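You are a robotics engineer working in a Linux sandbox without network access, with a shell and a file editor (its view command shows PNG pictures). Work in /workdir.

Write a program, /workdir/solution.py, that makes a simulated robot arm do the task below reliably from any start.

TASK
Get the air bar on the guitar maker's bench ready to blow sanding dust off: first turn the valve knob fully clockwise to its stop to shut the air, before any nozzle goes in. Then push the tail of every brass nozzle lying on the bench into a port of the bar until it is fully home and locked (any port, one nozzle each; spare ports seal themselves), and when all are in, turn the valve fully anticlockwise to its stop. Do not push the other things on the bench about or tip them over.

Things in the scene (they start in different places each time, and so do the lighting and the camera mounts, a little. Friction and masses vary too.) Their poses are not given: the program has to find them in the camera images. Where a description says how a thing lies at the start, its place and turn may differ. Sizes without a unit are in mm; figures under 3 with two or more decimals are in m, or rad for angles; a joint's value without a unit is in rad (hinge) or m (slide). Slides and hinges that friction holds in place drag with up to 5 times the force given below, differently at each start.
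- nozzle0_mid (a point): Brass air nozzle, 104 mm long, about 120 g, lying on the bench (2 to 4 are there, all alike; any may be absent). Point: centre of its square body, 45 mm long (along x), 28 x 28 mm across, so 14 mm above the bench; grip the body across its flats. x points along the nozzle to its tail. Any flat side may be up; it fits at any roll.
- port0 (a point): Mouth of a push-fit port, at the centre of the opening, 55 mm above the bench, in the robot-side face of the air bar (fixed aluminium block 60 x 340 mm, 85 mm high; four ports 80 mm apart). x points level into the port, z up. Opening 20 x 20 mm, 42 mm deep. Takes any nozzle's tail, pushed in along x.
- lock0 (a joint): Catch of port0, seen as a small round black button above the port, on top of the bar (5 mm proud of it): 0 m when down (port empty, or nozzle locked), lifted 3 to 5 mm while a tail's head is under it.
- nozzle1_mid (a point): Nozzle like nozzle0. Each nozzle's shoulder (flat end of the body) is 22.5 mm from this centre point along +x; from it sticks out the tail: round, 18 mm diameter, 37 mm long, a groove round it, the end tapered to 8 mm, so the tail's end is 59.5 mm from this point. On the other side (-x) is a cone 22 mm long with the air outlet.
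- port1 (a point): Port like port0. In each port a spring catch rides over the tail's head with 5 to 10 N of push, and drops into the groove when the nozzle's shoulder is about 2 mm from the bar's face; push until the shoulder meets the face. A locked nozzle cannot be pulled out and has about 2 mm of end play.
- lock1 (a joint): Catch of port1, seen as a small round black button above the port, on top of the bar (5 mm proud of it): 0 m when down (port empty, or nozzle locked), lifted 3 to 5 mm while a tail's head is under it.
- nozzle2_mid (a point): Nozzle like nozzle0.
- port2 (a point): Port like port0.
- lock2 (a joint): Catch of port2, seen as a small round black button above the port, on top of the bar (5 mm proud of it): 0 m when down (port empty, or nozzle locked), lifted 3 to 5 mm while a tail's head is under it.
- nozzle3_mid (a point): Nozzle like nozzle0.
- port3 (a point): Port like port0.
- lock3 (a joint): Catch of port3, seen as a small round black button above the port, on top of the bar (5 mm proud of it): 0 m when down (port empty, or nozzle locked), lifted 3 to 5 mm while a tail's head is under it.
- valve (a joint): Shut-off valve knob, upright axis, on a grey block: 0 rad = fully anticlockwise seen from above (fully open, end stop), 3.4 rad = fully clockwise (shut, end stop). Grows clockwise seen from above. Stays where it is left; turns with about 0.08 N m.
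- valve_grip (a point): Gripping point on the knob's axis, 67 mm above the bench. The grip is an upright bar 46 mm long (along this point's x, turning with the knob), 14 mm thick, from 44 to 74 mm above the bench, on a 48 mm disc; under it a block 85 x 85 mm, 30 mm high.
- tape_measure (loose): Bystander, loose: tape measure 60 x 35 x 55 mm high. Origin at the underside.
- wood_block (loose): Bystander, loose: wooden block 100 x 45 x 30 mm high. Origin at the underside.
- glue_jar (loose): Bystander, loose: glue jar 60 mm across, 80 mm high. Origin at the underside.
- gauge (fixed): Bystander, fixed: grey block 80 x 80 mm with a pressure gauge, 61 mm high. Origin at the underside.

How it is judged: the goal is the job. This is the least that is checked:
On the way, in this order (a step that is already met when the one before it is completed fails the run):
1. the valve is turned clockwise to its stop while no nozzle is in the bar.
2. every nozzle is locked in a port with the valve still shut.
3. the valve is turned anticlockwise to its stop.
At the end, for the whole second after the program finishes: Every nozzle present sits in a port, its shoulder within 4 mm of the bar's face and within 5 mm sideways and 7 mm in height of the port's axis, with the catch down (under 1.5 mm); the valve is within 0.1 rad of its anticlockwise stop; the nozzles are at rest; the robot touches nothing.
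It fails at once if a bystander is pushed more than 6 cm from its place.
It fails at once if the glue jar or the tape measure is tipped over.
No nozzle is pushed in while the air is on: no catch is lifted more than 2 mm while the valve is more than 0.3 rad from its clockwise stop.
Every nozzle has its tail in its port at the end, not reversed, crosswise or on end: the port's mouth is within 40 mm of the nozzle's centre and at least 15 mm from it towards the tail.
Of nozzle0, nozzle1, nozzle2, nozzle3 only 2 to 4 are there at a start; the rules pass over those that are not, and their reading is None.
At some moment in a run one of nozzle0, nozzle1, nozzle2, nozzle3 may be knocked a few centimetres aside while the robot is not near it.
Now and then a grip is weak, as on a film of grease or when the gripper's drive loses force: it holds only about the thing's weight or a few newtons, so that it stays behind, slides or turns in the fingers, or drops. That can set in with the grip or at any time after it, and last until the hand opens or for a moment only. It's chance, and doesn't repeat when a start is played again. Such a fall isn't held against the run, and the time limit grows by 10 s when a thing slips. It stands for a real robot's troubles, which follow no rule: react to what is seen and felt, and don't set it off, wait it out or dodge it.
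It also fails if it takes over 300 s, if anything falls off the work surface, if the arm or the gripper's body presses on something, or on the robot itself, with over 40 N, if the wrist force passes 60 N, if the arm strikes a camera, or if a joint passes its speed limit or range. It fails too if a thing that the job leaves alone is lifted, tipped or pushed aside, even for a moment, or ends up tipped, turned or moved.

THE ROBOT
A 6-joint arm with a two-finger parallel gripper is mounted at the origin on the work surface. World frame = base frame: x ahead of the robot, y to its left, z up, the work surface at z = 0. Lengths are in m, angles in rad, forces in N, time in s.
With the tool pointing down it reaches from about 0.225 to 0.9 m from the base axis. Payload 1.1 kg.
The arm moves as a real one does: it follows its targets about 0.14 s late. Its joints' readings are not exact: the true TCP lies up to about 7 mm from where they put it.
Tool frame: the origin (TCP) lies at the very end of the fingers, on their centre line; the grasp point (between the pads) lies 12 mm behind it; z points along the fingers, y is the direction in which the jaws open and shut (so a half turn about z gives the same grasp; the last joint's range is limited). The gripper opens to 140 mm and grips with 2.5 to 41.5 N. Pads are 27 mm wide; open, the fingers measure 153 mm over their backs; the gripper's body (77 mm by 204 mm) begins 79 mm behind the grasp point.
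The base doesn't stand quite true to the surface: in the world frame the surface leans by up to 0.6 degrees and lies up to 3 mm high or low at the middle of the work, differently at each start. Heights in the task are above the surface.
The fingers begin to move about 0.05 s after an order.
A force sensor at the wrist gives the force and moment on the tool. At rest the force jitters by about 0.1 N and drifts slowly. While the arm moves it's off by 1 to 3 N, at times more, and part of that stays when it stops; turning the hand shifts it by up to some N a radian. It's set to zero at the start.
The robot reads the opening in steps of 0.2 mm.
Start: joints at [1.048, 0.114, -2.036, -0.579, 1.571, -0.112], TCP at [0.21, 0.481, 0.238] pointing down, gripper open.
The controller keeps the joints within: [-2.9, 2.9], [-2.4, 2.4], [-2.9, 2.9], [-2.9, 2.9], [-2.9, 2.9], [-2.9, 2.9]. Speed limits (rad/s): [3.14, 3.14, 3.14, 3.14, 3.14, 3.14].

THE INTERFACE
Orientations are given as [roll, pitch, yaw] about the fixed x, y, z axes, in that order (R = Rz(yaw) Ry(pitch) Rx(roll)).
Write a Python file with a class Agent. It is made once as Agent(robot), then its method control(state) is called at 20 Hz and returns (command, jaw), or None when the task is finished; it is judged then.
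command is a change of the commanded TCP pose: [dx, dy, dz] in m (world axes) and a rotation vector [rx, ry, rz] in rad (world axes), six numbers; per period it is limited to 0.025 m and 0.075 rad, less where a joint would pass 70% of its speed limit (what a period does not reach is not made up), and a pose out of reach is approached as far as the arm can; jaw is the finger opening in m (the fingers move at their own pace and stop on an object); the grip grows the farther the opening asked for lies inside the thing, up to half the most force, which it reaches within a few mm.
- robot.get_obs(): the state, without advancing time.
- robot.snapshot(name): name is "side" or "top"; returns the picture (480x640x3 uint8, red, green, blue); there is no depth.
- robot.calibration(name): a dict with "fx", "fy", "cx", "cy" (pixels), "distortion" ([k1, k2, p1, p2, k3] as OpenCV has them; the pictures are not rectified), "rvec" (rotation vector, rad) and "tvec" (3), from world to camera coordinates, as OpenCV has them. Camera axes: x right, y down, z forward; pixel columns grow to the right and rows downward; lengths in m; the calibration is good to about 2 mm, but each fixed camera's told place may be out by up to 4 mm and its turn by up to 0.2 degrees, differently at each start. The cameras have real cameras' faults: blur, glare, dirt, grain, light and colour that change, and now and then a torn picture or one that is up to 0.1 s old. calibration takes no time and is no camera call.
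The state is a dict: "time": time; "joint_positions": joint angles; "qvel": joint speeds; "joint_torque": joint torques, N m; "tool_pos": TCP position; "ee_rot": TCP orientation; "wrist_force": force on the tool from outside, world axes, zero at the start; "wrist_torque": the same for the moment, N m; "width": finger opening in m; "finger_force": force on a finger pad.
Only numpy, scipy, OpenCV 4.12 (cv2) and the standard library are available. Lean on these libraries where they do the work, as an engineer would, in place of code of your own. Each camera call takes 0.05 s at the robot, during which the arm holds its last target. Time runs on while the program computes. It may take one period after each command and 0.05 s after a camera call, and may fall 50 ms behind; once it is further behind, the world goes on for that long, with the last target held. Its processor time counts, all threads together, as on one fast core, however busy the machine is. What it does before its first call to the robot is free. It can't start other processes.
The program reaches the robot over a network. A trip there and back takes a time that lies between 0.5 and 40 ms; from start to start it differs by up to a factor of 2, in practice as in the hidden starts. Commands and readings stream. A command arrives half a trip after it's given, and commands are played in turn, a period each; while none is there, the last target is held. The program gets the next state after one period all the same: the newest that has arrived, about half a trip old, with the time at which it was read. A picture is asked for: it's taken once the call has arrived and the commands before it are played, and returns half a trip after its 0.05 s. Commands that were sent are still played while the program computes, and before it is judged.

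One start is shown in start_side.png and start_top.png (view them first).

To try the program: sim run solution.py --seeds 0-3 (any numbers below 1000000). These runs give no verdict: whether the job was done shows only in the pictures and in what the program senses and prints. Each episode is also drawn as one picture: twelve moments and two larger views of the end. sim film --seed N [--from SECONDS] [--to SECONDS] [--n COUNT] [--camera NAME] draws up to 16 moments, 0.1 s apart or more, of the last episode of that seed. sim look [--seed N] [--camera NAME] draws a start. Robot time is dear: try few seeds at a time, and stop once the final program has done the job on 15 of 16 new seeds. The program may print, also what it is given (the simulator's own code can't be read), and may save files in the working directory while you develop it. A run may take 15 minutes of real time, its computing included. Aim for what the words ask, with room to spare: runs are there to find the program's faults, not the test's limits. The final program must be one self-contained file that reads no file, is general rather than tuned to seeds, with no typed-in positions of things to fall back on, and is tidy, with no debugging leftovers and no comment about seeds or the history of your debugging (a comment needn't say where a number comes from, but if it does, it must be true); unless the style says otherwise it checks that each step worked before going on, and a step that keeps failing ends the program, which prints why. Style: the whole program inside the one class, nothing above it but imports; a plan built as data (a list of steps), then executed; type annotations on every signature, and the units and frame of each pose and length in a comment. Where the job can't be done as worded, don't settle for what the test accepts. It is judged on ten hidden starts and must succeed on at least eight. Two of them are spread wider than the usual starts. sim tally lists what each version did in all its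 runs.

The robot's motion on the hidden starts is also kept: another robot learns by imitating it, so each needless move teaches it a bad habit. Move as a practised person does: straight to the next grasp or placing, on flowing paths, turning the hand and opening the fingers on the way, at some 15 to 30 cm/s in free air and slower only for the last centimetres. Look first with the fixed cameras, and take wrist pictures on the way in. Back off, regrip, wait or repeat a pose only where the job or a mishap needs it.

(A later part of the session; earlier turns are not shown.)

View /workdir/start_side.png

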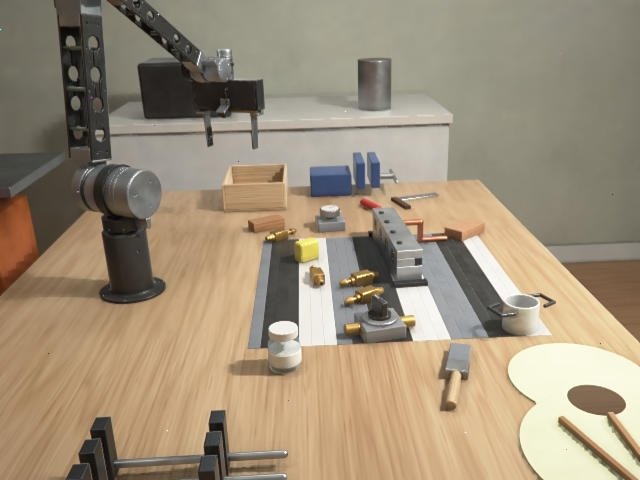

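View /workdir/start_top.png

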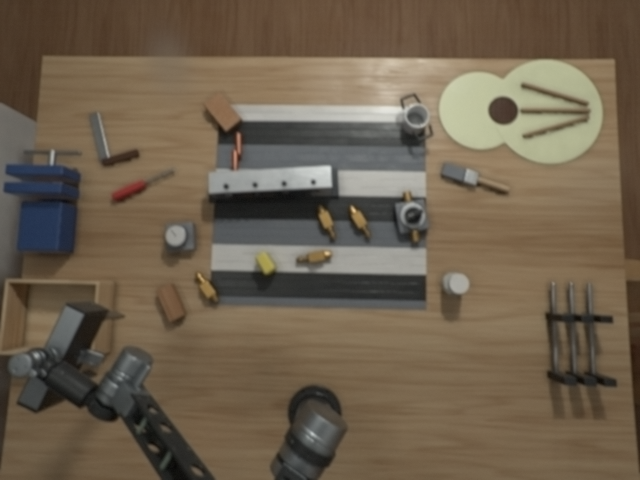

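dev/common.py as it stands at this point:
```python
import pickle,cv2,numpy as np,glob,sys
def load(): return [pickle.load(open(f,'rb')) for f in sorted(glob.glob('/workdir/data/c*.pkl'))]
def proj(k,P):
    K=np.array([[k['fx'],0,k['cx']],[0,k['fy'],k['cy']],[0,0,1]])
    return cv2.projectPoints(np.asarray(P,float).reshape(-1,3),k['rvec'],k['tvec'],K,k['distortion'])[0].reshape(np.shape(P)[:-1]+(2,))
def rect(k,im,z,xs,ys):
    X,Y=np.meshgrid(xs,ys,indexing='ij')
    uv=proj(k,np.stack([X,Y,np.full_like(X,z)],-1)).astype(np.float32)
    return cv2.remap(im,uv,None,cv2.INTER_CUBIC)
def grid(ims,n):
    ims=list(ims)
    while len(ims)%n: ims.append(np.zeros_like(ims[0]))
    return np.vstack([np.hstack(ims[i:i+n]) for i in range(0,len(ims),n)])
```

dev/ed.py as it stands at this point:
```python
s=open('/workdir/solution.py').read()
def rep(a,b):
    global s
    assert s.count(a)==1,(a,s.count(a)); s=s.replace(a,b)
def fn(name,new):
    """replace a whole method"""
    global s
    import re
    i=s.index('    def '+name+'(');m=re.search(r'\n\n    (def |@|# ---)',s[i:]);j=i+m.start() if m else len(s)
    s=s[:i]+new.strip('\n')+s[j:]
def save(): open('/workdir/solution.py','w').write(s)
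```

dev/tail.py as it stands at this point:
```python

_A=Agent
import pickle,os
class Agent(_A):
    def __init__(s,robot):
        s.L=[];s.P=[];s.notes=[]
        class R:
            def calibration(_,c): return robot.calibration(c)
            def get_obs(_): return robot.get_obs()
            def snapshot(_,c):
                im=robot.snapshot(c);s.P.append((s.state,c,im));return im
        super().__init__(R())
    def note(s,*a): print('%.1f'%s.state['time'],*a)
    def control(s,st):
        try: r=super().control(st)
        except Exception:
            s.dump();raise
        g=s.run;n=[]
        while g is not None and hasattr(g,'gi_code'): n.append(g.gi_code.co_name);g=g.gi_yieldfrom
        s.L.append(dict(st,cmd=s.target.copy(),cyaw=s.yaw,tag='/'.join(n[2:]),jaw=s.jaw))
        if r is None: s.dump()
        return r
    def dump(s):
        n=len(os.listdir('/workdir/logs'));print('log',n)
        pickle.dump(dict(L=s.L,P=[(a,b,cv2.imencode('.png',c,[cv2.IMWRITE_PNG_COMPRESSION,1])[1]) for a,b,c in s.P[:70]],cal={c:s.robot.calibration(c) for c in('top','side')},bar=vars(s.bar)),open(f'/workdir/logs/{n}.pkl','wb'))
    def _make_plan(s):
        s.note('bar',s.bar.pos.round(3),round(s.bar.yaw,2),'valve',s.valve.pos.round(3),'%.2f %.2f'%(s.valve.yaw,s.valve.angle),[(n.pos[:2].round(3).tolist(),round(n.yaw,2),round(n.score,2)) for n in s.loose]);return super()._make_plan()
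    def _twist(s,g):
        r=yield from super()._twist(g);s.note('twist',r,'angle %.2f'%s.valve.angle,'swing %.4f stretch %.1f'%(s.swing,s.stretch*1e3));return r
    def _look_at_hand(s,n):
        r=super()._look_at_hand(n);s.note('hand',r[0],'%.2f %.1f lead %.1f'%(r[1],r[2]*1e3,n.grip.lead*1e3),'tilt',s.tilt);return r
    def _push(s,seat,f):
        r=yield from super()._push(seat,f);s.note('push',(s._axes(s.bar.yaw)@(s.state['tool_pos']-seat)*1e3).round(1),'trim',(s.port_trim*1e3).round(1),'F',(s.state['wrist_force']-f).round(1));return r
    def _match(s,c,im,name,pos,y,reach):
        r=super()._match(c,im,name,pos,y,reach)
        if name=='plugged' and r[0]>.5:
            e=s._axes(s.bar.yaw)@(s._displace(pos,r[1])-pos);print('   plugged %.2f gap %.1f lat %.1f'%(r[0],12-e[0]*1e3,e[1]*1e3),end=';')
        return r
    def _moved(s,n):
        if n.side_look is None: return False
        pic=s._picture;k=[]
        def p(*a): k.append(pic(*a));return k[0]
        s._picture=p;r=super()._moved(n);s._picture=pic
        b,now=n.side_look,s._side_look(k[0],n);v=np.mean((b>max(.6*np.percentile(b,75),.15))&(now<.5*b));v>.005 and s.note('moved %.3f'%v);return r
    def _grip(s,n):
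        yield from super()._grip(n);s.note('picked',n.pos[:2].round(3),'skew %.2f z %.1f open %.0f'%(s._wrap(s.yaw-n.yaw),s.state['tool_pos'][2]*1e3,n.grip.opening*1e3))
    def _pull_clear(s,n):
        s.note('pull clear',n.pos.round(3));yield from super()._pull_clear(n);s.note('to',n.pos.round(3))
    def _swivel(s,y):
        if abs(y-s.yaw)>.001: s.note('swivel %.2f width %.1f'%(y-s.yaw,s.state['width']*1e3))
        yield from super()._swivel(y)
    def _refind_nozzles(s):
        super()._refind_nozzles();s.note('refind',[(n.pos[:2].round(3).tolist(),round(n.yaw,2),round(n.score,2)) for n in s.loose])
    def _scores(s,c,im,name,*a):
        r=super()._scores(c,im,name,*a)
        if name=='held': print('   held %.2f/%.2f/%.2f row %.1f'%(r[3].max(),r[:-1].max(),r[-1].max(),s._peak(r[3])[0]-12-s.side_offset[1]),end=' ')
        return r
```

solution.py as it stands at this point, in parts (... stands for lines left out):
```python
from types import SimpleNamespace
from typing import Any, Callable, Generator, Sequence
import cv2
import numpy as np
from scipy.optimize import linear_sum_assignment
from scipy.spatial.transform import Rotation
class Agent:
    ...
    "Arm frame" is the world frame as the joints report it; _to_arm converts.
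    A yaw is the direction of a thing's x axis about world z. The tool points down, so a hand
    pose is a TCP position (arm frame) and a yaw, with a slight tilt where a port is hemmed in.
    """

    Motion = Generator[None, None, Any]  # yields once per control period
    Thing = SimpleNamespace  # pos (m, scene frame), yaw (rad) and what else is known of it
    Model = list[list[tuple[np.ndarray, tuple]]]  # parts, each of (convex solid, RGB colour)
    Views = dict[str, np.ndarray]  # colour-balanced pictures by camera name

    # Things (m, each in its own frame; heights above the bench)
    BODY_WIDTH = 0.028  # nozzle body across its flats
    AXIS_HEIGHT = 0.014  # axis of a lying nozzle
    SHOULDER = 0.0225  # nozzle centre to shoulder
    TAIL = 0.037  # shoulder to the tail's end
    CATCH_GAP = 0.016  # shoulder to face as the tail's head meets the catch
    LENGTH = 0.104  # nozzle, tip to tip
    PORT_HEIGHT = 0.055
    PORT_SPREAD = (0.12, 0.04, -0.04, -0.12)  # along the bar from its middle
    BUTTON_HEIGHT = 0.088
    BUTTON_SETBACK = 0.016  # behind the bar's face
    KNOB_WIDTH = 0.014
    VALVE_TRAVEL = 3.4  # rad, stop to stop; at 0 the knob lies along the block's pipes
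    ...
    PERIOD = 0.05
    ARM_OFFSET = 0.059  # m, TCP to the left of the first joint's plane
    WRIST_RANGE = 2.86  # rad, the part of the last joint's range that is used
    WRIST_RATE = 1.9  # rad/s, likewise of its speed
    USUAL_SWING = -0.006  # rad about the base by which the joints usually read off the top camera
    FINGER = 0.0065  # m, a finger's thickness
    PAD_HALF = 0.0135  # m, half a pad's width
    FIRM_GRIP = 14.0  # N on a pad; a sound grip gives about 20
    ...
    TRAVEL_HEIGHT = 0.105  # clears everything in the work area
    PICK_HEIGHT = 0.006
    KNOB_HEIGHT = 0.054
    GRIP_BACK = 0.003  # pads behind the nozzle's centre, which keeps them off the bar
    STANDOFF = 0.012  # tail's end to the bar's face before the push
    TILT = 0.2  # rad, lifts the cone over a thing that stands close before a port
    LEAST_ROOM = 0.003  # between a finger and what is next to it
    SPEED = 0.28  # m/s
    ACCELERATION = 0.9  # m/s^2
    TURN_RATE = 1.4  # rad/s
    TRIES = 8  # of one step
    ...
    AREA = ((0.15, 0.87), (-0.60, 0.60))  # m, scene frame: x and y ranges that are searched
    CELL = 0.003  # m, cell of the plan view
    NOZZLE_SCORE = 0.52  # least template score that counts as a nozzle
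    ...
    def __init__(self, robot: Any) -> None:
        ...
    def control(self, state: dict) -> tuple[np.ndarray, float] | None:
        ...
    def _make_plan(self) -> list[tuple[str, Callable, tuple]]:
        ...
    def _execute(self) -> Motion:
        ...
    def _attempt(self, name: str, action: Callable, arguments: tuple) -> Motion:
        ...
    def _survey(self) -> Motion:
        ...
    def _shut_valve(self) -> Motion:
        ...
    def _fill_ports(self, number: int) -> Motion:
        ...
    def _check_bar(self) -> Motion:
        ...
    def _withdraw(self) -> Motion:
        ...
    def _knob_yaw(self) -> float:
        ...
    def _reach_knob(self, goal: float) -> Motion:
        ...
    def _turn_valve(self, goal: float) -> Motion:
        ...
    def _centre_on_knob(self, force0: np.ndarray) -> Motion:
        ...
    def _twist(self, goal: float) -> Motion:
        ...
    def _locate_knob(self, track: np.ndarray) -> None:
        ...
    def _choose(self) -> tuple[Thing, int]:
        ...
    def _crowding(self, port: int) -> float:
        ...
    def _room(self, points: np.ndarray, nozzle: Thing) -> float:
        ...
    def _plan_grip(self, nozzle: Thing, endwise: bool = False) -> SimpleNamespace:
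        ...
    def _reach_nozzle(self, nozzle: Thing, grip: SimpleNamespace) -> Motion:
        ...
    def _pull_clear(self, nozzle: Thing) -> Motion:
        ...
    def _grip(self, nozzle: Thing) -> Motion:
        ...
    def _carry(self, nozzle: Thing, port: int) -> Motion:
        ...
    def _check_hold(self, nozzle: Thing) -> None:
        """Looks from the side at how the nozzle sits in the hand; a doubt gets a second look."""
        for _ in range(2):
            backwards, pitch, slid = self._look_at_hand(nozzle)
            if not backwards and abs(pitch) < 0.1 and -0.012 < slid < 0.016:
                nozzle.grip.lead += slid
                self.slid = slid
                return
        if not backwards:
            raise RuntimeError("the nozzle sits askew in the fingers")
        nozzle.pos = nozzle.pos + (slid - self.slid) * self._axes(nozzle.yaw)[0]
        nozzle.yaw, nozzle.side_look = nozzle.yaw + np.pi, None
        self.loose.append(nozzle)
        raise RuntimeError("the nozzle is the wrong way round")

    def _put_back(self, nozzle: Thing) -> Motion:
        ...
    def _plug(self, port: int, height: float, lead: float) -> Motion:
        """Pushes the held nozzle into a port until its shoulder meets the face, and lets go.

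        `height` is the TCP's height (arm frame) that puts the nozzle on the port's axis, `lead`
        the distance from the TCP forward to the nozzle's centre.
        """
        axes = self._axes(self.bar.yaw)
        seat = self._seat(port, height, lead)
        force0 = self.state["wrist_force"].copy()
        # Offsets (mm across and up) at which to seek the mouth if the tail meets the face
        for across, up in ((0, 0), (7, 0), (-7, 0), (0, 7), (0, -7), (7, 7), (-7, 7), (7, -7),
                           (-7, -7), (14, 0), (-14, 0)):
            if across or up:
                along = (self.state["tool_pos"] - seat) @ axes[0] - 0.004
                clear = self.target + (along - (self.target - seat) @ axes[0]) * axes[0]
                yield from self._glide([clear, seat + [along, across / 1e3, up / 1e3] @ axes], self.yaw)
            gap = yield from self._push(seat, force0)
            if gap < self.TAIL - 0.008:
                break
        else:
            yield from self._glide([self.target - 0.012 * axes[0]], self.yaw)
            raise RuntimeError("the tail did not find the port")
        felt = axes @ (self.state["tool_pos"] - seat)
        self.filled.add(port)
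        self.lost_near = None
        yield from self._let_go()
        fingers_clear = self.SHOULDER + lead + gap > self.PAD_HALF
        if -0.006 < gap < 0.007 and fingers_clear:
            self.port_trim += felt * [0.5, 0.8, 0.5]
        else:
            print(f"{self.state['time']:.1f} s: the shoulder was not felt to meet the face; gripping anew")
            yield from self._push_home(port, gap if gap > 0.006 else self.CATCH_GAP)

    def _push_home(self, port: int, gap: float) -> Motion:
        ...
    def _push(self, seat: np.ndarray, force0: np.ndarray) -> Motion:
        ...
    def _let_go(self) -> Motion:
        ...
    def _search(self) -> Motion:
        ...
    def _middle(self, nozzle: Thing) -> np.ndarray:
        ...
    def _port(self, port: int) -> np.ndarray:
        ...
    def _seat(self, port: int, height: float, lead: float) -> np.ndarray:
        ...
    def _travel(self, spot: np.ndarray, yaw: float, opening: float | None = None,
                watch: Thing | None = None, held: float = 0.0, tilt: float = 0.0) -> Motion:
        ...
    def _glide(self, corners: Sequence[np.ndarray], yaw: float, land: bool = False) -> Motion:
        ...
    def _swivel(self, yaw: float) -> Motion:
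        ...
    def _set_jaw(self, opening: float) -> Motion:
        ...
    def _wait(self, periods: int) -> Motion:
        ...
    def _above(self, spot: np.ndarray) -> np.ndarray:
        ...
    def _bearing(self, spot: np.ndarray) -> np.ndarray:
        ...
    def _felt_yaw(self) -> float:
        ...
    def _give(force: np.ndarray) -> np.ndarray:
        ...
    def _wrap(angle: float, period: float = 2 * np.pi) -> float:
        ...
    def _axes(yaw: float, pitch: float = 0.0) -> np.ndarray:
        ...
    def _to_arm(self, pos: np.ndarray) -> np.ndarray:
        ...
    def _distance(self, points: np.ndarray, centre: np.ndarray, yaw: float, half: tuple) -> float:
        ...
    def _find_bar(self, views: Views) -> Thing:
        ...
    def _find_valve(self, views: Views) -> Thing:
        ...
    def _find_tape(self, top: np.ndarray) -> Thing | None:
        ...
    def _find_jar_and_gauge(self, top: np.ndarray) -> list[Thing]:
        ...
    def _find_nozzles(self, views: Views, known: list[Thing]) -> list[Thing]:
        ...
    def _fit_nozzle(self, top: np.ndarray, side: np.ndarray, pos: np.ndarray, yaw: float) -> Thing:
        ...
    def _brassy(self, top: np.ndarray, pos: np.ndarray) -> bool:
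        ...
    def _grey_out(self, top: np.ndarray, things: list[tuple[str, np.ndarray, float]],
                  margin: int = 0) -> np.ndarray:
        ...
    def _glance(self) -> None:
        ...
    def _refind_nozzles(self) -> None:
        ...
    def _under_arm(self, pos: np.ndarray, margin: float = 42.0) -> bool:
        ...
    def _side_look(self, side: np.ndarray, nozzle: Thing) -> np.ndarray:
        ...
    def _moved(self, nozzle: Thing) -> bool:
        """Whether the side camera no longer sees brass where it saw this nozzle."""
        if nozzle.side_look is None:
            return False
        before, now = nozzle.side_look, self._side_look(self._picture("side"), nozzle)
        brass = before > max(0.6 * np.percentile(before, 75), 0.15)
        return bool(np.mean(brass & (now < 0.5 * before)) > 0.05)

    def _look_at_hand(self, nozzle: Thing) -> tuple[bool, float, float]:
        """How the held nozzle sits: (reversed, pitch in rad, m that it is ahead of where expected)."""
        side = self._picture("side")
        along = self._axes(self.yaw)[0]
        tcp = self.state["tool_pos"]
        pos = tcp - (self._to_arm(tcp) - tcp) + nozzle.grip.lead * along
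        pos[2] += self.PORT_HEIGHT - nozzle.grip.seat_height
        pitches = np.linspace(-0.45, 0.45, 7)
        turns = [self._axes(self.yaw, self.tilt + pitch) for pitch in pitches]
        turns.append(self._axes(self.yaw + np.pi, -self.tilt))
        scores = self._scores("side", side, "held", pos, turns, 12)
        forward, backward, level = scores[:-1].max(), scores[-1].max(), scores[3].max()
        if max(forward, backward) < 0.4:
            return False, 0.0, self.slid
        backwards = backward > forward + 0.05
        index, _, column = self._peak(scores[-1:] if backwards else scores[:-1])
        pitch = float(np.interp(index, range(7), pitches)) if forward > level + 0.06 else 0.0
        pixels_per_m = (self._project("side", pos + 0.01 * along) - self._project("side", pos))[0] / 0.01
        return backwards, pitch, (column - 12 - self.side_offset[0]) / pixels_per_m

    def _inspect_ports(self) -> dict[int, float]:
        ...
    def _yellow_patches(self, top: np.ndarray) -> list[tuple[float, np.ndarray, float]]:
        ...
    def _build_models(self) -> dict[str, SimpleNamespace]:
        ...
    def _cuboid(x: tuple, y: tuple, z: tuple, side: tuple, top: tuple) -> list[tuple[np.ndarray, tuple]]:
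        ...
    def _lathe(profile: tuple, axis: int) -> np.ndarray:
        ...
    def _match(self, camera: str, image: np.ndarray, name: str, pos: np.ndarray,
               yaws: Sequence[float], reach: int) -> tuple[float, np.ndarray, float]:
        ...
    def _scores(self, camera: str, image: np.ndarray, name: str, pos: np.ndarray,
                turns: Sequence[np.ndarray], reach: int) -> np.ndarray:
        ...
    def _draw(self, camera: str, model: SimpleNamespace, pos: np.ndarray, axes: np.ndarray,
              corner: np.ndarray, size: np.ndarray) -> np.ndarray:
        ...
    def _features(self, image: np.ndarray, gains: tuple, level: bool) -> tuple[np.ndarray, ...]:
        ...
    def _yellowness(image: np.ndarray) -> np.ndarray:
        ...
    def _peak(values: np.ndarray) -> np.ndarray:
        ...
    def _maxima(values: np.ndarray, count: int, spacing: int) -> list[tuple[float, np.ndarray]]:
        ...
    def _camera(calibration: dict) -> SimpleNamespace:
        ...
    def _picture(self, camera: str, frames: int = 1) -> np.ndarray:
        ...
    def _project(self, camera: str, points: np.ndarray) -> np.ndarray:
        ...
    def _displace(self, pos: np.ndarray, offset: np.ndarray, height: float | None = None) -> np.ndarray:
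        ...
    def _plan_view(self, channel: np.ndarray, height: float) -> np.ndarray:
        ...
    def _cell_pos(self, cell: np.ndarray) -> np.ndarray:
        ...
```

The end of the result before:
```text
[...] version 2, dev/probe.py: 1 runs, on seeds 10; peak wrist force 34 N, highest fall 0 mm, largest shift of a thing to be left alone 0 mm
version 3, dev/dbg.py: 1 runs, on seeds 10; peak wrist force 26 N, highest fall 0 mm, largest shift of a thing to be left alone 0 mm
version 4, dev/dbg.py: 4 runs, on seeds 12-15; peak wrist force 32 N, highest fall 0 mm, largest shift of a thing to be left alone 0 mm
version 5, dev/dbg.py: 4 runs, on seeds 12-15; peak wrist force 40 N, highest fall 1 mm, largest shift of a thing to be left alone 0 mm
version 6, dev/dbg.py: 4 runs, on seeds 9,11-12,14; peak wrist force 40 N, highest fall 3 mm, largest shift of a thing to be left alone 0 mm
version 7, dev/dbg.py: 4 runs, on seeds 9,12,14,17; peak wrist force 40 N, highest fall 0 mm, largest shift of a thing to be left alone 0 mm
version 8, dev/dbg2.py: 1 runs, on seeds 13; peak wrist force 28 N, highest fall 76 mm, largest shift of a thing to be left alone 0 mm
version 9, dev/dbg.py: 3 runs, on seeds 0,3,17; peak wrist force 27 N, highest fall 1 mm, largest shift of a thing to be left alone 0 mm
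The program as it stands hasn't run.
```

```bash
cd /workdir && cat dev/lg.py dev/ps.py; ls logs; python3 - <<'E'
import pickle,numpy as np
d=pickle.load(open('logs/19.pkl','rb'))
print([(round(a['time'],1),b) for a,b,c in d['P']])
last=None
for l in d['L']:
    if l['tag']!=last: print('%.1f'%l['time'],l['tag'],np.round(l['tool_pos'],4),round(l['width']*1e3,1),round(l['finger_force'],1));last=l['tag']
E
```

```text
import pickle,numpy as np,sys
np.set_printoptions(precision=2,suppress=True,linewidth=200)
d=pickle.load(open(f'/workdir/logs/{sys.argv[1]}.pkl','rb'));a,b=map(float,sys.argv[2:4]);k=int(sys.argv[4]) if len(sys.argv)>4 else 1
for l in [l for l in d['L'] if a<=l['time']<=b][::k]:
    print('%.2f'%l['time'],(l['tool_pos']*1e3).round(1),((l['cmd']-l['tool_pos'])*1e3).round(1),'%.2f %.2f'%(l['cyaw'],l['joint_positions'][5]),l['wrist_force'].round(1),l['wrist_torque'],'%.1f %.0f'%(l['width']*1e3,l['finger_force']),l['tag'][-22:])
import pickle,numpy as np,sys,cv2
from common import grid
o=[]
for spec in sys.argv[1:]:
    n,a,b=spec.split(':');d=pickle.load(open(f'/workdir/logs/{n}.pkl','rb'))
    for s,c,im in d['P']:
        if float(a)<=s['time']<=float(b):
            im=cv2.imdecode(im,1) if im.ndim<3 else im
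            im=(im[110:350,150:490] if c=='top' else im[150:390,220:560])[...,::-1]
            im=cv2.resize((im*min(2,130/im.mean())).clip(0,255).astype(np.uint8),None,fx=1.5,fy=1.5,interpolation=cv2.INTER_CUBIC)
            cv2.putText(im,'%s %.1f'%(n,s['time']),(4,18),0,.6,(0,0,255),2);o.append(im)
cv2.imwrite('/workdir/pics/a.png',grid(o,3))
0.pkl
1.pkl
10.pkl
11.pkl
12.pkl
13.pkl
14.pkl
15.pkl
16.pkl
17.pkl
18.pkl
19.pkl
2.pkl
3.pkl
4.pkl
5.pkl
6.pkl
7.pkl
8.pkl
9.pkl
[(0.1, 'top'), (0.1, 'top'), (0.1, 'top'), (0.1, 'side'), (8.2, 'top'), (8.2, 'side'), (9.7, 'side'), (12.9, 'side'), (15.7, 'top'), (15.7, 'side'), (17.9, 'side'), (23.8, 'side'), (26.8, 'top'), (26.8, 'side'), (28.5, 'side'), (32.4, 'side'), (35.2, 'top'), (35.2, 'side'), (37.2, 'side'), (41.4, 'side'), (47.5, 'top'), (47.5, 'side'), (49.8, 'top'), (49.8, 'top'), (49.8, 'top'), (49.8, 'side')]
0.0 _survey [0.2095 0.4811 0.2383] 139.6 0.0
0.1 _shut_valve/_turn_valve/_reach_knob/_travel [0.2095 0.4811 0.2383] 139.6 0.0
4.8 _shut_valve/_turn_valve/_reach_knob/_travel/_wait [ 0.5848 -0.3113  0.0575] 54.1 0.0
4.9 _shut_valve/_turn_valve/_twist/_twist/_wait [ 0.5849 -0.3113  0.0555] 54.1 0.0
5.0 _shut_valve/_turn_valve/_twist/_twist/_centre_on_knob [ 0.5848 -0.3113  0.0549] 54.1 0.0
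5.5 _shut_valve/_turn_valve/_twist/_twist/_set_jaw [ 0.5844 -0.311   0.0541] 17.8 4.9
5.7 _shut_valve/_turn_valve/_twist/_twist [ 0.5834 -0.3107  0.0537] 13.9 20.7
7.9 _shut_valve/_turn_valve/_set_jaw [ 0.5831 -0.3086  0.0538] 16.0 23.5
8.2 _fill_ports/_reach_nozzle/_travel [ 0.5832 -0.3092  0.0544] 42.4 0.0
10.7 _fill_ports/_reach_nozzle/_travel/_wait [ 0.5097 -0.1358  0.0102] 54.1 0.0
10.8 _fill_ports/_carry/_grip/_grip/_set_jaw [ 0.5094 -0.1357  0.0074] 54.1 0.0
11.1 _fill_ports/_carry/_travel [ 0.5095 -0.1357  0.0065] 27.9 20.7
12.7 _fill_ports/_carry/_travel/_wait [ 0.5862 -0.1272  0.0519] 27.9 20.7
12.8 _fill_ports/_carry/_wait [ 0.5861 -0.1272  0.0489] 27.9 20.7
12.9 _fill_ports/_plug/_push/_push [ 0.5861 -0.1271  0.0481] 27.9 20.7
15.4 _fill_ports/_plug/_let_go/_wait [ 0.6332 -0.126   0.0482] 27.9 20.8
15.5 _fill_ports/_plug/_let_go/_set_jaw [ 0.6332 -0.126   0.0482] 27.9 20.8
15.7 _fill_ports/_reach_nozzle/_travel [ 0.6369 -0.1255  0.0506] 45.1 0.0
19.0 _fill_ports/_reach_nozzle/_travel/_wait [ 0.5482 -0.0107  0.0103] 58.2 0.0
19.1 _fill_ports/_carry/_grip/_grip/_set_jaw [ 0.548  -0.0106  0.0074] 58.2 0.0
19.4 _fill_ports/_carry/_grip/_grip/_swivel/_swivel [ 0.5482 -0.0106  0.0066] 29.9 19.1
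19.6 _fill_ports/_carry/_grip/_grip/_swivel/_swivel/_wait [ 0.5482 -0.0106  0.0065] 29.9 19.2
19.7 _fill_ports/_carry/_grip/_grip/_set_jaw [ 0.5482 -0.0106  0.0065] 29.9 19.2
20.0 _fill_ports/_carry/_grip/_grip/_swivel/_swivel [ 0.548  -0.0106  0.0061] 55.6 0.0
20.2 _fill_ports/_carry/_grip/_grip/_swivel/_swivel/_wait [ 0.548  -0.0106  0.0061] 58.0 0.0
20.3 _fill_ports/_carry/_grip/_grip/_set_jaw [ 0.548  -0.0106  0.0061] 58.2 0.0
20.6 _fill_ports/_carry/_travel [ 0.548  -0.0105  0.0061] 27.9 20.7
23.7 _fill_ports/_carry/_travel/_wait [0.5809 0.0326 0.0517] 27.9 20.6
23.8 _fill_ports/_carry/_wait [0.5808 0.0326 0.0487] 27.9 20.6
23.8 _fill_ports/_plug/_push/_push [0.5808 0.0326 0.048 ] 27.9 20.6
26.6 _fill_ports/_plug/_let_go/_wait [0.6323 0.034  0.0474] 27.9 20.8
26.6 _fill_ports/_plug/_let_go/_set_jaw [0.6323 0.034  0.0474] 27.9 20.8
26.8 _fill_ports/_reach_nozzle/_travel [0.6365 0.0341 0.0504] 45.1 0.0
29.5 _fill_ports/_reach_nozzle/_travel/_wait [0.4323 0.1283 0.01  ] 54.1 0.0
29.6 _fill_ports/_carry/_grip/_grip/_set_jaw [0.4321 0.1282 0.0073] 54.1 0.0
29.9 _fill_ports/_carry/_travel [0.4323 0.1283 0.0066] 27.9 20.6
32.2 _fill_ports/_carry/_travel/_wait [0.5809 0.1129 0.052 ] 27.9 20.6
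32.3 _fill_ports/_carry/_wait [0.5808 0.1128 0.0492] 27.9 20.6
32.4 _fill_ports/_plug/_push/_push [0.5808 0.1128 0.0485] 27.9 20.6
35.0 _fill_ports/_plug/_let_go/_wait [0.6321 0.1141 0.0495] 27.9 20.8
35.0 _fill_ports/_plug/_let_go/_set_jaw [0.6321 0.1141 0.0495] 27.9 20.8
35.2 _fill_ports/_reach_nozzle/_travel [0.6362 0.1143 0.0523] 45.1 0.0
38.2 _fill_ports/_reach_nozzle/_travel/_wait [ 0.4136 -0.1026  0.0099] 54.1 0.0
38.3 _fill_ports/_carry/_grip/_grip/_set_jaw [ 0.4134 -0.1025  0.0074] 54.1 0.0
38.6 _fill_ports/_carry/_travel [ 0.4135 -0.1026  0.0066] 28.3 20.4
41.2 _fill_ports/_carry/_travel/_wait [ 0.5864 -0.0471  0.0527] 27.9 20.8
41.3 _fill_ports/_carry/_wait [ 0.5863 -0.0469  0.0499] 27.9 20.7
41.4 _fill_ports/_plug/_push/_push [ 0.5863 -0.0469  0.0493] 27.9 20.8
42.5 _fill_ports/_plug/_glide [ 0.5985 -0.0461  0.0456] 27.9 20.7
42.8 _fill_ports/_plug/_push/_push [ 0.5972 -0.0448  0.0492] 27.9 20.7
43.5 _fill_ports/_plug/_glide [ 0.5984 -0.0392  0.0461] 27.9 20.8
43.9 _fill_ports/_plug/_push/_push [ 0.5962 -0.046   0.0496] 27.9 20.7
44.6 _fill_ports/_plug/_glide [ 0.5987 -0.0541  0.0459] 27.9 20.8
44.9 _fill_ports/_plug/_push/_push [ 0.5966 -0.0519  0.052 ] 27.9 20.7
47.3 _fill_ports/_plug/_let_go/_wait [ 0.6351 -0.0456  0.0565] 27.9 20.8
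47.3 _fill_ports/_plug/_let_go/_set_jaw [ 0.6351 -0.0456  0.0565] 27.9 20.8
47.5 _check_bar/_reach_knob/_travel [ 0.6393 -0.045   0.0595] 45.1 0.0
49.7 _check_bar/_reach_knob/_travel/_wait [ 0.5847 -0.309   0.0577] 54.1 0.0
49.8 _turn_valve/_twist/_twist/_wait [ 0.5845 -0.3091  0.0551] 54.1 0.0
50.1 _turn_valve/_twist/_twist/_set_jaw [ 0.5845 -0.3095  0.0545] 54.1 0.0
50.4 _turn_valve/_twist/_twist [ 0.5842 -0.3097  0.0543] 14.3 20.6
52.9 _turn_valve/_twist/_twist/_wait [ 0.5841 -0.3094  0.0543] 14.1 20.8
53.1 _turn_valve/_set_jaw [ 0.5841 -0.3094  0.0543] 14.1 20.8
53.3 _turn_valve/_reach_knob/_set_jaw [ 0.5835 -0.3091  0.0547] 41.8 0.0
53.5 _turn_valve/_reach_knob/_glide [ 0.5836 -0.3092  0.055 ] 62.8 0.0
55.8 _turn_valve/_reach_knob/_wait [ 0.5837 -0.3095  0.055 ] 65.9 0.0
55.9 _turn_valve/_twist/_twist/_wait [ 0.5836 -0.3095  0.0549] 65.9 0.0
56.0 _turn_valve/_twist/_twist/_set_jaw [ 0.5836 -0.3094  0.0548] 65.9 0.0
56.4 _turn_valve/_twist/_twist [ 0.5839 -0.3094  0.0541] 14.1 20.6
57.5 _turn_valve/_set_jaw [ 0.5839 -0.3095  0.0541] 16.4 23.9
57.8 _withdraw/_set_jaw [ 0.5834 -0.3091  0.0538] 42.6 0.0
57.9 _withdraw/_glide [ 0.5834 -0.309   0.0539] 47.3 0.0
58.5 _withdraw/_wait [ 0.5838 -0.3096  0.1172] 50.1 0.0
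58.7  [ 0.5832 -0.3092  0.1249] 50.1 0.0
```

```bash
cd /workdir/dev && python3 - <<'E'
import pickle,numpy as np,cv2,sys
sys.path.insert(0,'/workdir')
from solution import Agent
from common import grid
d=pickle.load(open('../logs/19.pkl','rb'))
a=Agent.__new__(Agent);a.cameras={k:a._camera(v) for k,v in d['cal'].items()}
o=[]
for s,c,im in d['P']:
    if round(s['time'],1) in (12.9,23.8,32.4,41.4):
        im=cv2.imdecode(im,1)[...,::-1]
        p=a._project('side',np.array(s['tool_pos'])).astype(int)
        print(p,a._project('side',np.array(s['tool_pos'])+[0,0,.01])-a._project('side',np.array(s['tool_pos'])))
        o.append(cv2.resize(im[p[1]-40:p[1]+30,p[0]-50:p[0]+50],None,fx=6,fy=6,interpolation=cv2.INTER_CUBIC))
cv2.imwrite('../pics/a.png',grid(o,2))
E
python3 lg.py 19 38.2 42.6 2
```

View /workdir/pics/a.png

```text
[391 283] [ 0.22063148 -4.26290353]
[381 257] [ 0.1792184  -3.91765839]
[378 246] [ 0.16475809 -3.76563825]
[387 269] [ 0.20138734 -4.08432462]
38.21 [ 413.6 -102.6    9.9] [-0.5 -0.1 -3.9] -1.97 1.59 [ 0.6 -0.2 -0.1] [-0.03  0.   -0.  ] 54.1 0 h_nozzle/_travel/_wait
38.31 [ 413.4 -102.5    7.4] [-0.3 -0.1 -1.4] -1.97 1.59 [-0.3  0.3 -0. ] [-0.03  0.01 -0.  ] 54.1 0 y/_grip/_grip/_set_jaw
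38.41 [ 413.3 -102.6    6.5] [-0.2 -0.1 -0.5] -1.97 1.59 [-0.4  0.2  0. ] [-0.03  0.02 -0.01] 50.5 0 y/_grip/_grip/_set_jaw
38.51 [ 413.4 -102.6    6.5] [-0.3 -0.1 -0.5] -1.97 1.59 [ 0.  -0.5  0.1] [-0.04  0.   -0.02] 32.1 0 y/_grip/_grip/_set_jaw
38.61 [ 413.5 -102.6    6.6] [-0.4 -0.   0.7] -1.97 1.59 [-0.4 -0.2  1.1] [-0.01  0.06  0.  ] 28.3 20 l_ports/_carry/_travel
38.71 [ 413.5 -102.6    6.6] [-0.4 -0.   9.3] -1.97 1.59 [-0.4 -0.2  1.2] [ 0.02  0.06 -0.  ] 28.3 20 l_ports/_carry/_travel
38.81 [ 412.3 -102.2    8. ] [ 0.8 -0.5 25.6] -1.97 1.59 [-0.5 -0.3 -2.2] [-0.03  0.01  0.01] 28.3 20 l_ports/_carry/_travel
38.91 [ 411.5 -101.8   17. ] [ 1.7 -0.8 42.5] -1.97 1.59 [-2.1 -0.9 -1.4] [-0.02 -0.01 -0.01] 28.3 20 l_ports/_carry/_travel
39.01 [ 410.6 -101.5   34.6] [ 7.6  0.4 48.4] -1.97 1.59 [-1.4 -1.2 -1.7] [-0.03  0.01  0.01] 28.3 20 l_ports/_carry/_travel
39.11 [ 412.4 -101.9   59.3] [17.9  4.7 37.9] -1.87 1.59 [-0.4  0.2  0. ] [-0.05  0.03  0.01] 28.3 20 l_ports/_carry/_travel
39.21 [ 419.8 -100.9   82.4] [21.3  7.2 19.9] -1.73 1.57 [-0.1  0.3  1. ] [-0.05  0.04 -0.01] 28.3 20 l_ports/_carry/_travel
39.31 [430.9 -98.   96.7] [21.   7.8  7.8] -1.59 1.49 [-0.3 -0.2 -1. ] [-0.03 -0.01 -0.  ] 28.3 20 l_ports/_carry/_travel
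39.41 [441.2 -94.3 102.4] [21.9  7.7  2.6] -1.45 1.38 [-0.7 -0.2 -0.3] [-0.04  0.    0.  ] 28.3 20 l_ports/_carry/_travel
39.51 [451.7 -90.7 104.7] [22.4  7.6  0.3] -1.31 1.26 [ 0.1 -0.6 -1.1] [-0.03  0.   -0.01] 28.3 20 l_ports/_carry/_travel
39.61 [462.5 -87.1 105.1] [22.7  7.6 -0.1] -1.18 1.14 [-0.1  0.1 -1.7] [-0.03 -0.    0.01] 28.3 20 l_ports/_carry/_travel
39.71 [473.4 -83.6 105. ] [22.9  7.6 -0. ] -1.04 1.01 [-1.7 -0.2 -1.7] [-0.05 -0.01 -0.  ] 28.3 20 l_ports/_carry/_travel
39.81 [484.4 -80.  104.9] [23.   7.6  0.1] -0.90 0.89 [-2.1  0.1 -1.3] [-0.03 -0.02  0.01] 28.3 20 l_ports/_carry/_travel
39.91 [495.5 -76.5 104.9] [23.   7.7  0.1] -0.76 0.76 [-0.8  0.7 -1.8] [-0.02 -0.01 -0.  ] 28.3 20 l_ports/_carry/_travel
40.01 [506.6 -73.  104.9] [23.   7.7  0.1] -0.62 0.63 [-0.3  0.1 -0.1] [-0.01 -0.01 -0.01] 28.3 20 l_ports/_carry/_travel
40.11 [517.7 -69.5 104.9] [23.   7.8  0.1] -0.48 0.51 [ 0.4 -0.4 -1.8] [-0.01 -0.01  0.  ] 28.3 20 l_ports/_carry/_travel
40.21 [528.8 -65.9 104.9] [23.   7.8 -0.5] -0.34 0.38 [-0.6 -0.6 -0.8] [-0.03 -0.02 -0.02] 28.3 20 l_ports/_carry/_travel
40.31 [539.9 -62.4 104.7] [22.8  7.8 -2.2] -0.21 0.25 [ 0.4 -0.3 -1.2] [-0.02 -0.02 -0.  ] 28.3 20 l_ports/_carry/_travel
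40.41 [551.  -58.9 104.1] [23.1  8.  -5.8] -0.07 0.12 [-0.3 -0.1 -0.5] [-0.03 -0.02 -0.01] 28.3 20 l_ports/_carry/_travel
40.51 [562.1 -55.5 102.1] [ 21.6   7.6 -13.4] 0.02 -0.00 [-0.7  0.   0. ] [-0.01  0.    0.01] 28.3 20 l_ports/_carry/_travel
40.61 [573.4 -51.9  97.1] [ 12.9   4.9 -19.2] 0.03 -0.12 [-2.5 -1.  -1.4] [-0.01 -0.04  0.01] 28.3 20 l_ports/_carry/_travel
40.71 [581.4 -49.2  87.7] [  4.9   2.2 -18.6] 0.03 -0.18 [-0.1 -0.5 -0.2] [ 0.01 -0.07  0.  ] 27.9 10 l_ports/_carry/_travel
40.81 [583.9 -48.1  77. ] [  2.4   1.  -14.9] 0.03 -0.20 [ 0.2  0.5 -0.7] [-0.01 -0.02 -0.01] 27.9 21 l_ports/_carry/_travel
40.91 [585.5 -47.8  68.8] [  0.8   0.7 -12.2] 0.03 -0.20 [-0.   0.6 -0.6] [-0.   -0.02 -0.01] 27.9 21 l_ports/_carry/_travel
41.01 [586.4 -47.6  62.4] [ -0.    0.5 -10.1] 0.03 -0.21 [ 0.1  0.2 -1. ] [-0.03 -0.04 -0.  ] 27.9 21 l_ports/_carry/_travel
41.11 [586.4 -47.3  57. ] [-0.1  0.3 -7.4] 0.03 -0.21 [-0.2 -0.1 -0.9] [-0.01 -0.02 -0.01] 27.9 21 l_ports/_carry/_travel
41.21 [586.4 -47.1  52.7] [-0.1  0.  -4. ] 0.03 -0.21 [ 0.4 -0.1 -0.9] [-0.01 -0.01 -0.  ] 27.9 21 s/_carry/_travel/_wait
41.31 [586.3 -46.9  49.9] [-0.  -0.1 -1.2] 0.03 -0.21 [ 0.5 -0.3 -0.9] [-0.02  0.   -0.02] 27.9 21 ill_ports/_carry/_wait
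41.47 [586.5 -46.9  49.1] [ 2.4 -0.1 -0.5] 0.03 -0.21 [ 0.3 -0.3 -0.9] [-0.02 -0.01  0.  ] 27.9 21 orts/_plug/_push/_push
41.57 [586.7 -46.7  48.9] [ 4.7 -0.2 -0.2] 0.03 -0.21 [-0.1  0.1 -1.2] [-0.    0.02  0.01] 27.9 21 orts/_plug/_push/_push
41.67 [588.8 -46.7  48.8] [ 5.  -0.2 -0.1] 0.03 -0.21 [-0.5 -0.3 -1.6] [-0.01 -0.01 -0.01] 27.9 21 orts/_plug/_push/_push
41.77 [591.6 -46.7  48.8] [ 4.8 -0.1 -0.1] 0.03 -0.21 [ 0.3 -0.6 -1.2] [-0.02 -0.02  0.01] 27.9 21 orts/_plug/_push/_push
41.87 [594.1 -46.6  48.8] [ 4.8 -0.1 -0.1] 0.03 -0.20 [ 0.3 -0.6 -1.2] [-0.01 -0.02  0.  ] 27.9 21 orts/_plug/_push/_push
41.97 [596.7 -46.6  48.8] [ 4.8 -0.1 -0.1] 0.03 -0.20 [ 0.5  0.  -1. ] [-0.01 -0.01 -0.  ] 27.9 21 orts/_plug/_push/_push
42.07 [598.6 -46.5  48.4] [ 4.7 -0.1  0.3] 0.03 -0.20 [-4.8 -0.9  0.3] [-0.09  1.02 -0.02] 27.9 21 orts/_plug/_push/_push
42.17 [598.5 -46.3  46.7] [ 5.  -0.3  2.1] 0.03 -0.20 [-8.8 -0.4  0.6] [-0.09  1.81 -0.01] 27.9 21 orts/_plug/_push/_push
42.27 [598.5 -46.2  45.7] [ 4.4 -0.4  3.3] 0.03 -0.20 [-10.8  -0.6   1.2] [-0.09  2.12 -0.01] 27.9 21 orts/_plug/_push/_push
42.37 [598.5 -46.1  45.6] [ 3.9 -0.5  3.6] 0.03 -0.20 [-10.4  -0.6   0.6] [-0.1   2.09 -0.01] 27.9 21 orts/_plug/_push/_push
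42.47 [598.5 -46.1  45.6] [ 2.6 -0.5  3.7] 0.03 -0.20 [-10.4  -0.6   0.5] [-0.11  2.09 -0.01] 27.9 21 ill_ports/_plug/_glide
42.57 [598.5 -46.1  45.6] [-2.9  0.1  3.6] 0.03 -0.20 [-7.7 -0.8 -0.6] [-0.14  1.55 -0.02] 27.9 21 ill_ports/_plug/_glide
```

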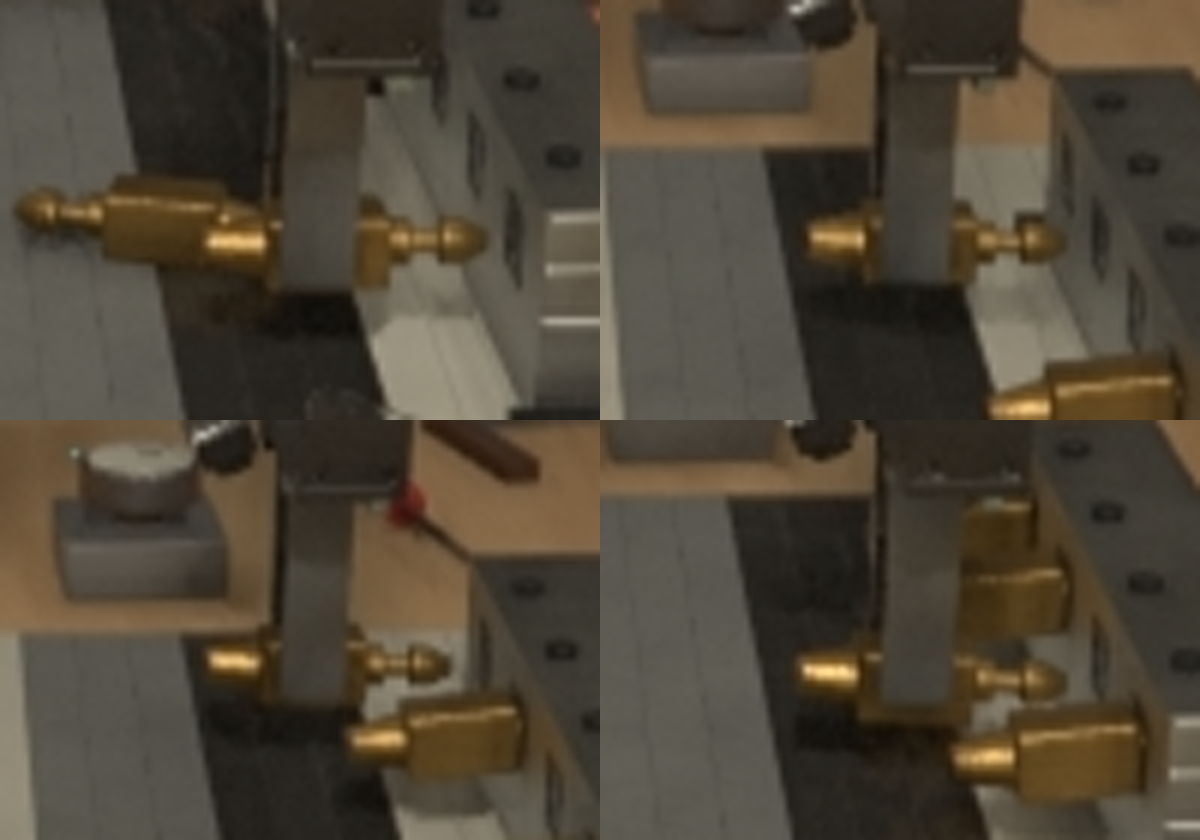

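```bash
cd /workdir/dev && cat > hv.py <<'E'
import pickle,numpy as np,cv2,sys
sys.path.insert(0,'/workdir')
from solution import Agent
from types import SimpleNamespace as NS
for n in range(8,20):
    d=pickle.load(open(f'../logs/{n}.pkl','rb'));L=d['L'];T=np.array([l['time'] for l in L])
    P=[(s,c,cv2.imdecode(im,1) if im.ndim<3 else im) for s,c,im in d['P']]
    class R:
        def calibration(_,c):return d['cal'][c]
        def get_obs(_):return L[0]
        def snapshot(_,c):return _.im[c]
    r=R();a=Agent(r);r.im={'top':P[0][2],'side':P[3][2]}
    a.bar=a._find_bar({k:a._picture(k) for k in r.im})
    for s,c,im in P:
        if c=='side' and abs(s['width']-.028)<.002 and .04<s['tool_pos'][2]<.07:
            r.im['side']=im;side=a._picture('side');tcp=np.array(s['tool_pos']);yaw=s['ee_rot'][2]
            along=a._axes(yaw)[0];pos=tcp-(a._to_arm(tcp)-tcp)+.003*along;pos[2]+=.055-.0475
            sc=a._scores('side',side,'held',pos,[a._axes(yaw,p) for p in np.linspace(-.45,.45,7)],12)
            i,row,col=a._peak(sc)
            k=np.searchsorted(T,s['time'])
            while k<len(L)-1 and '_let_go' not in L[k]['tag']:k+=1
            e=L[k]['tool_pos'];ax=a._axes(a.bar.yaw)
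            print(n,'%.1f'%s['time'],'score %.2f i %.1f sag %.1f slid %.1f'%(sc.max(),i,(row-12-a.side_offset[1])*2.5,(col-12-a.side_offset[0])*2.1),'felt z %.1f  x %.1f'%(e[2]*1e3-47.5,((a._to_arm(a.bar.pos)-e)@ax[0]-.0255)*1e3))
E
python3 hv.py
```

```text
Traceback (most recent call last):
  File "/workdir/dev/hv.py", line 12, in <module>
    r=R();a=Agent(r);r.im={'top':P[0][2],'side':P[3][2]}
            ~~~~~^^^
  File "/workdir/solution.py", line 73, in __init__
    self.cameras = {name: self._camera(robot.calibration(name)) for name in ("top", "side")}
                                       ~~~~~~~~~~~~~~~~~^^^^^^
  File "/workdir/dev/hv.py", line 9, in calibration
    def calibration(_,c):return d['cal'][c]
                                ~^^^^^^^
KeyError: 'cal'
```

```bash
cd /workdir/dev && sed -i "s/    P=\[(s,c/    if 'cal' not in d: continue\n    P=[(s,c/" hv.py && python3 hv.py
```

```text
9 11.6 score 0.72 i 3.0 sag -1.4 slid -4.2 felt z -0.6  x -2.3
9 22.4 score 0.54 i 2.9 sag -1.3 slid -6.7 felt z 0.2  x -8.0
10 14.0 score 0.61 i 3.1 sag -2.0 slid -0.6 felt z -0.2  x 0.3
10 25.8 score 0.66 i 3.0 sag 0.9 slid -0.2 felt z 0.4  x 1.0
10 42.9 score 0.47 i 2.9 sag -1.0 slid -1.7 felt z -0.5  x -0.8
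10 61.6 score 0.38 i 3.0 sag -1.8 slid -1.6 felt z -0.6  x -0.4
11 12.7 score 0.58 i 3.0 sag -3.2 slid 4.7 felt z -0.9  x 7.3
11 25.3 score 0.40 i 3.1 sag -3.8 slid 1.3 felt z -2.0  x 7.4
11 25.3 score 0.39 i 3.2 sag -3.6 slid 1.2 felt z -2.0  x 7.4
11 34.7 score 0.42 i 0.0 sag -10.9 slid 13.9 felt z -2.0  x 7.4
11 34.7 score 0.42 i 0.0 sag -10.7 slid 13.9 felt z -2.0  x 7.4
11 49.8 score 0.58 i 3.1 sag -4.1 slid 4.3 felt z -2.0  x 7.4
11 59.3 score 0.51 i 3.0 sag -4.4 slid 4.6 felt z -2.0  x 7.4
12 10.9 score 0.63 i 3.0 sag -2.5 slid -5.9 felt z -0.2  x -7.8
12 19.7 score 0.51 i 2.7 sag -2.2 slid -7.7 felt z 0.4  x -9.7
12 30.4 score 0.41 i 2.9 sag -3.1 slid -4.5 felt z -0.8  x -4.5
13 12.7 score 0.53 i 2.9 sag -3.8 slid 5.3 felt z -1.0  x 8.7
13 21.3 score 0.52 i 3.0 sag -4.4 slid 6.5 felt z -2.0  x 11.2
13 30.1 score 0.48 i 2.8 sag -5.0 slid 5.0 felt z -2.3  x 8.5
14 13.7 score 0.55 i 3.1 sag -2.7 slid -3.8 felt z 0.8  x -4.8
14 21.5 score 0.59 i 3.0 sag -4.0 slid -2.4 felt z -0.4  x -0.4
14 29.8 score 0.43 i 4.1 sag -2.7 slid -0.6 felt z 1.0  x -1.8
14 40.9 score 0.47 i 3.2 sag -2.5 slid -5.9 felt z 1.8  x -5.7
15 14.2 score 0.60 i 3.0 sag -1.5 slid 0.3 felt z -0.3  x 1.7
15 22.3 score 0.69 i 3.0 sag 1.3 slid -2.1 felt z 0.6  x -2.8
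15 35.3 score 0.44 i 3.2 sag 0.4 slid -1.6 felt z 0.6  x -0.5
15 42.2 score 0.46 i 1.1 sag -10.9 slid 2.1 felt z 0.0  x -1.6
15 42.2 score 0.46 i 1.1 sag -10.8 slid 2.0 felt z 0.0  x -1.6
15 51.0 score 0.45 i 1.2 sag -10.9 slid 1.8 felt z 0.0  x -1.6
15 51.0 score 0.47 i 1.1 sag -10.9 slid 2.1 felt z 0.0  x -1.6
15 59.7 score 0.46 i 1.3 sag -11.1 slid 2.2 felt z 0.0  x -1.6
16 16.7 score 0.65 i 3.1 sag -2.2 slid 1.0 felt z -1.2  x 2.7
16 26.7 score 0.53 i 3.2 sag -2.6 slid -0.5 felt z -0.7  x -0.1
16 35.5 score 0.40 i 3.1 sag -2.8 slid 0.3 felt z -0.7  x 1.5
16 48.5 score 0.42 i 2.9 sag -3.2 slid -1.1 felt z -0.7  x -3.8
17 15.4 score 0.62 i 2.9 sag -0.3 slid 2.5 felt z -0.3  x 3.6
17 25.7 score 0.56 i 2.8 sag -2.2 slid 4.5 felt z 0.2  x 7.9
18 12.7 score 0.61 i 2.9 sag -3.4 slid -6.0 felt z 0.2  x -9.5
18 21.7 score 0.52 i 2.8 sag -2.0 slid -7.8 felt z 0.4  x -9.9
18 30.1 score 0.37 i 3.0 sag -2.9 slid -4.2 felt z -0.2  x -4.3
19 12.9 score 0.61 i 3.0 sag 0.6 slid 1.7 felt z 0.7  x 3.0
19 23.8 score 0.66 i 3.1 sag -0.4 slid 0.8 felt z -0.1  x -0.5
19 32.4 score 0.50 i 3.2 sag 1.8 slid -0.2 felt z 2.0  x -2.4
19 41.4 score 0.38 i 3.4 sag 7.1 slid -0.5 felt z 9.0  x -1.1
```

```bash
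cd /workdir/dev && cat > e9.py <<'E'
from ed import *
import ed
rep('''            backwards, pitch, slid = self._look_at_hand(nozzle)
            if not backwards and abs(pitch) < 0.1 and -0.012 < slid < 0.016:
                nozzle.grip.lead += slid
''','''            backwards, pitch, slid, sunk = self._look_at_hand(nozzle)
            if not backwards and abs(pitch) < 0.1 and -0.012 < slid < 0.016 and sunk < 0.013:
                nozzle.grip.lead += slid
                nozzle.grip.seat_height += sunk if sunk > 0.0035 else 0.0  # less is the camera's error
''')
rep('''tuple[bool, float, float]:
        """How the held nozzle sits: (reversed, pitch in rad, m that it is ahead of where expected)."""''',
'''tuple[bool, float, float, float]:
        """How the held nozzle sits: (reversed, pitch in rad, m ahead of and m below where expected)."""''')
rep('''< 0.4:
            return False, 0.0, self.slid
''','''< 0.33:
            return False, 0.0, self.slid / 2, 0.0
''')
rep("index, _, column = self._peak(scores[-1:]","index, row, column = self._peak(scores[-1:]")
rep('''        pixels_per_m = (self._project("side", pos + 0.01 * along) - self._project("side", pos))[0] / 0.01
        return backwards, pitch, (column - 12 - self.side_offset[0]) / pixels_per_m
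''','''        pixels_per_cm = self._project("side", pos + 0.01 * np.array([along, [0, 0, -1]])) - self._project("side", pos)
        slid, sunk = 0.01 * np.linalg.solve(pixels_per_cm.T, np.array([column, row]) - 12 - self.side_offset)
        return backwards, pitch, slid, sunk
''')
rep("self.port_trim += felt * [0.5, 0.8, 0.5]","self.port_trim += np.clip(felt * [0.5, 0.8, 0.5], [-0.004, -0.01, -0.002], [0.004, 0.01, 0.002])")
rep("    Model = list[list[tuple[np.ndarray, tuple]]]  # parts, each of (convex solid, RGB colour)\n","")
save()
E
python3 e9.py; sed -i "s/'%.2f %.1f lead %.1f'%(r\[1\],r\[2\]\*1e3,/'%.2f %.1f sunk %.1f lead %.1f'%(r[1],r[2]*1e3,r[3]*1e3,/" tail.py; cd ..; grep -n "Model\b" solution.py; awk 'length>120{print FILENAME": "FNR": "length}' solution.py; sed -n 1040,1056p solution.py; python3 -m pyflakes solution.py 2>&1 | head
python3 - <<'E'
import ast,re
s=open('/workdir/solution.py').read();t=ast.parse(s)
for f in ast.walk(t):
    if isinstance(f,ast.FunctionDef):
        if f.returns is None or any(a.annotation is None and a.arg!='self' for a in f.args.args): print('unannotated',f.name)
        if len(re.findall(r'\b'+f.name+r'\b',s))<2: print('unused',f.name)
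for n in re.findall(r'^    ([A-Z_]+) =',s,re.M):
    if 'self.'+n not in s: print('unused',n)
E
```

```text
        plate = [(self._lathe(((30, 35), (34, 35)), 2), (175,) * 3)]
        pipes = [[(self._lathe(((42 * end, 11), (70 * end, 11)), 0) + [0, 0, 0.015], brass)] for end in (-1, 1)]
        grip = self._cuboid((-23, 23), (-7, 7), (44, 74), (35,) * 3, (55,) * 3)
        pointer = self._cuboid((3, 21), (-1.5, 1.5), (74, 74), (220,) * 3, (220,) * 3)
        buttons = [[(self._lathe(((85, 6), (90, 6)), 2) + [self.BUTTON_SETBACK, y, 0], (30,) * 3)]
                   for y in self.PORT_SPREAD]
        tape = self._cuboid((-29, 29), (-16.5, 16.5), (0, 54), (170, 170, 50), (190, 190, 60))
        table = {
            "nozzle": ([cone, body, *tail], 200, (1, 0.8, 1.5, 0)),
            "ends": ([cone, body, *tail], 200, (1, 0.9, 2, 0)),
            "held": ([cone, body, *tail, *fingers], 200, (1, 1.5, 0, 0)),
            "plugged": ([cone, body], 200, (1, 0.8, 1.5, 0)),
            "tape": ([tape], 100, (1, 1, 1, 0)),
            "valve": ([*pipes, block + plate + disc], 100, (1, 0.5, 0, 0.5)),
            "knob": ([disc + grip + pointer], 160, (1, 0, 0, 0.7)),
            "buttons": (buttons, 120, (1, 0, 0, 0.5)),
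        }
unused __init__
```

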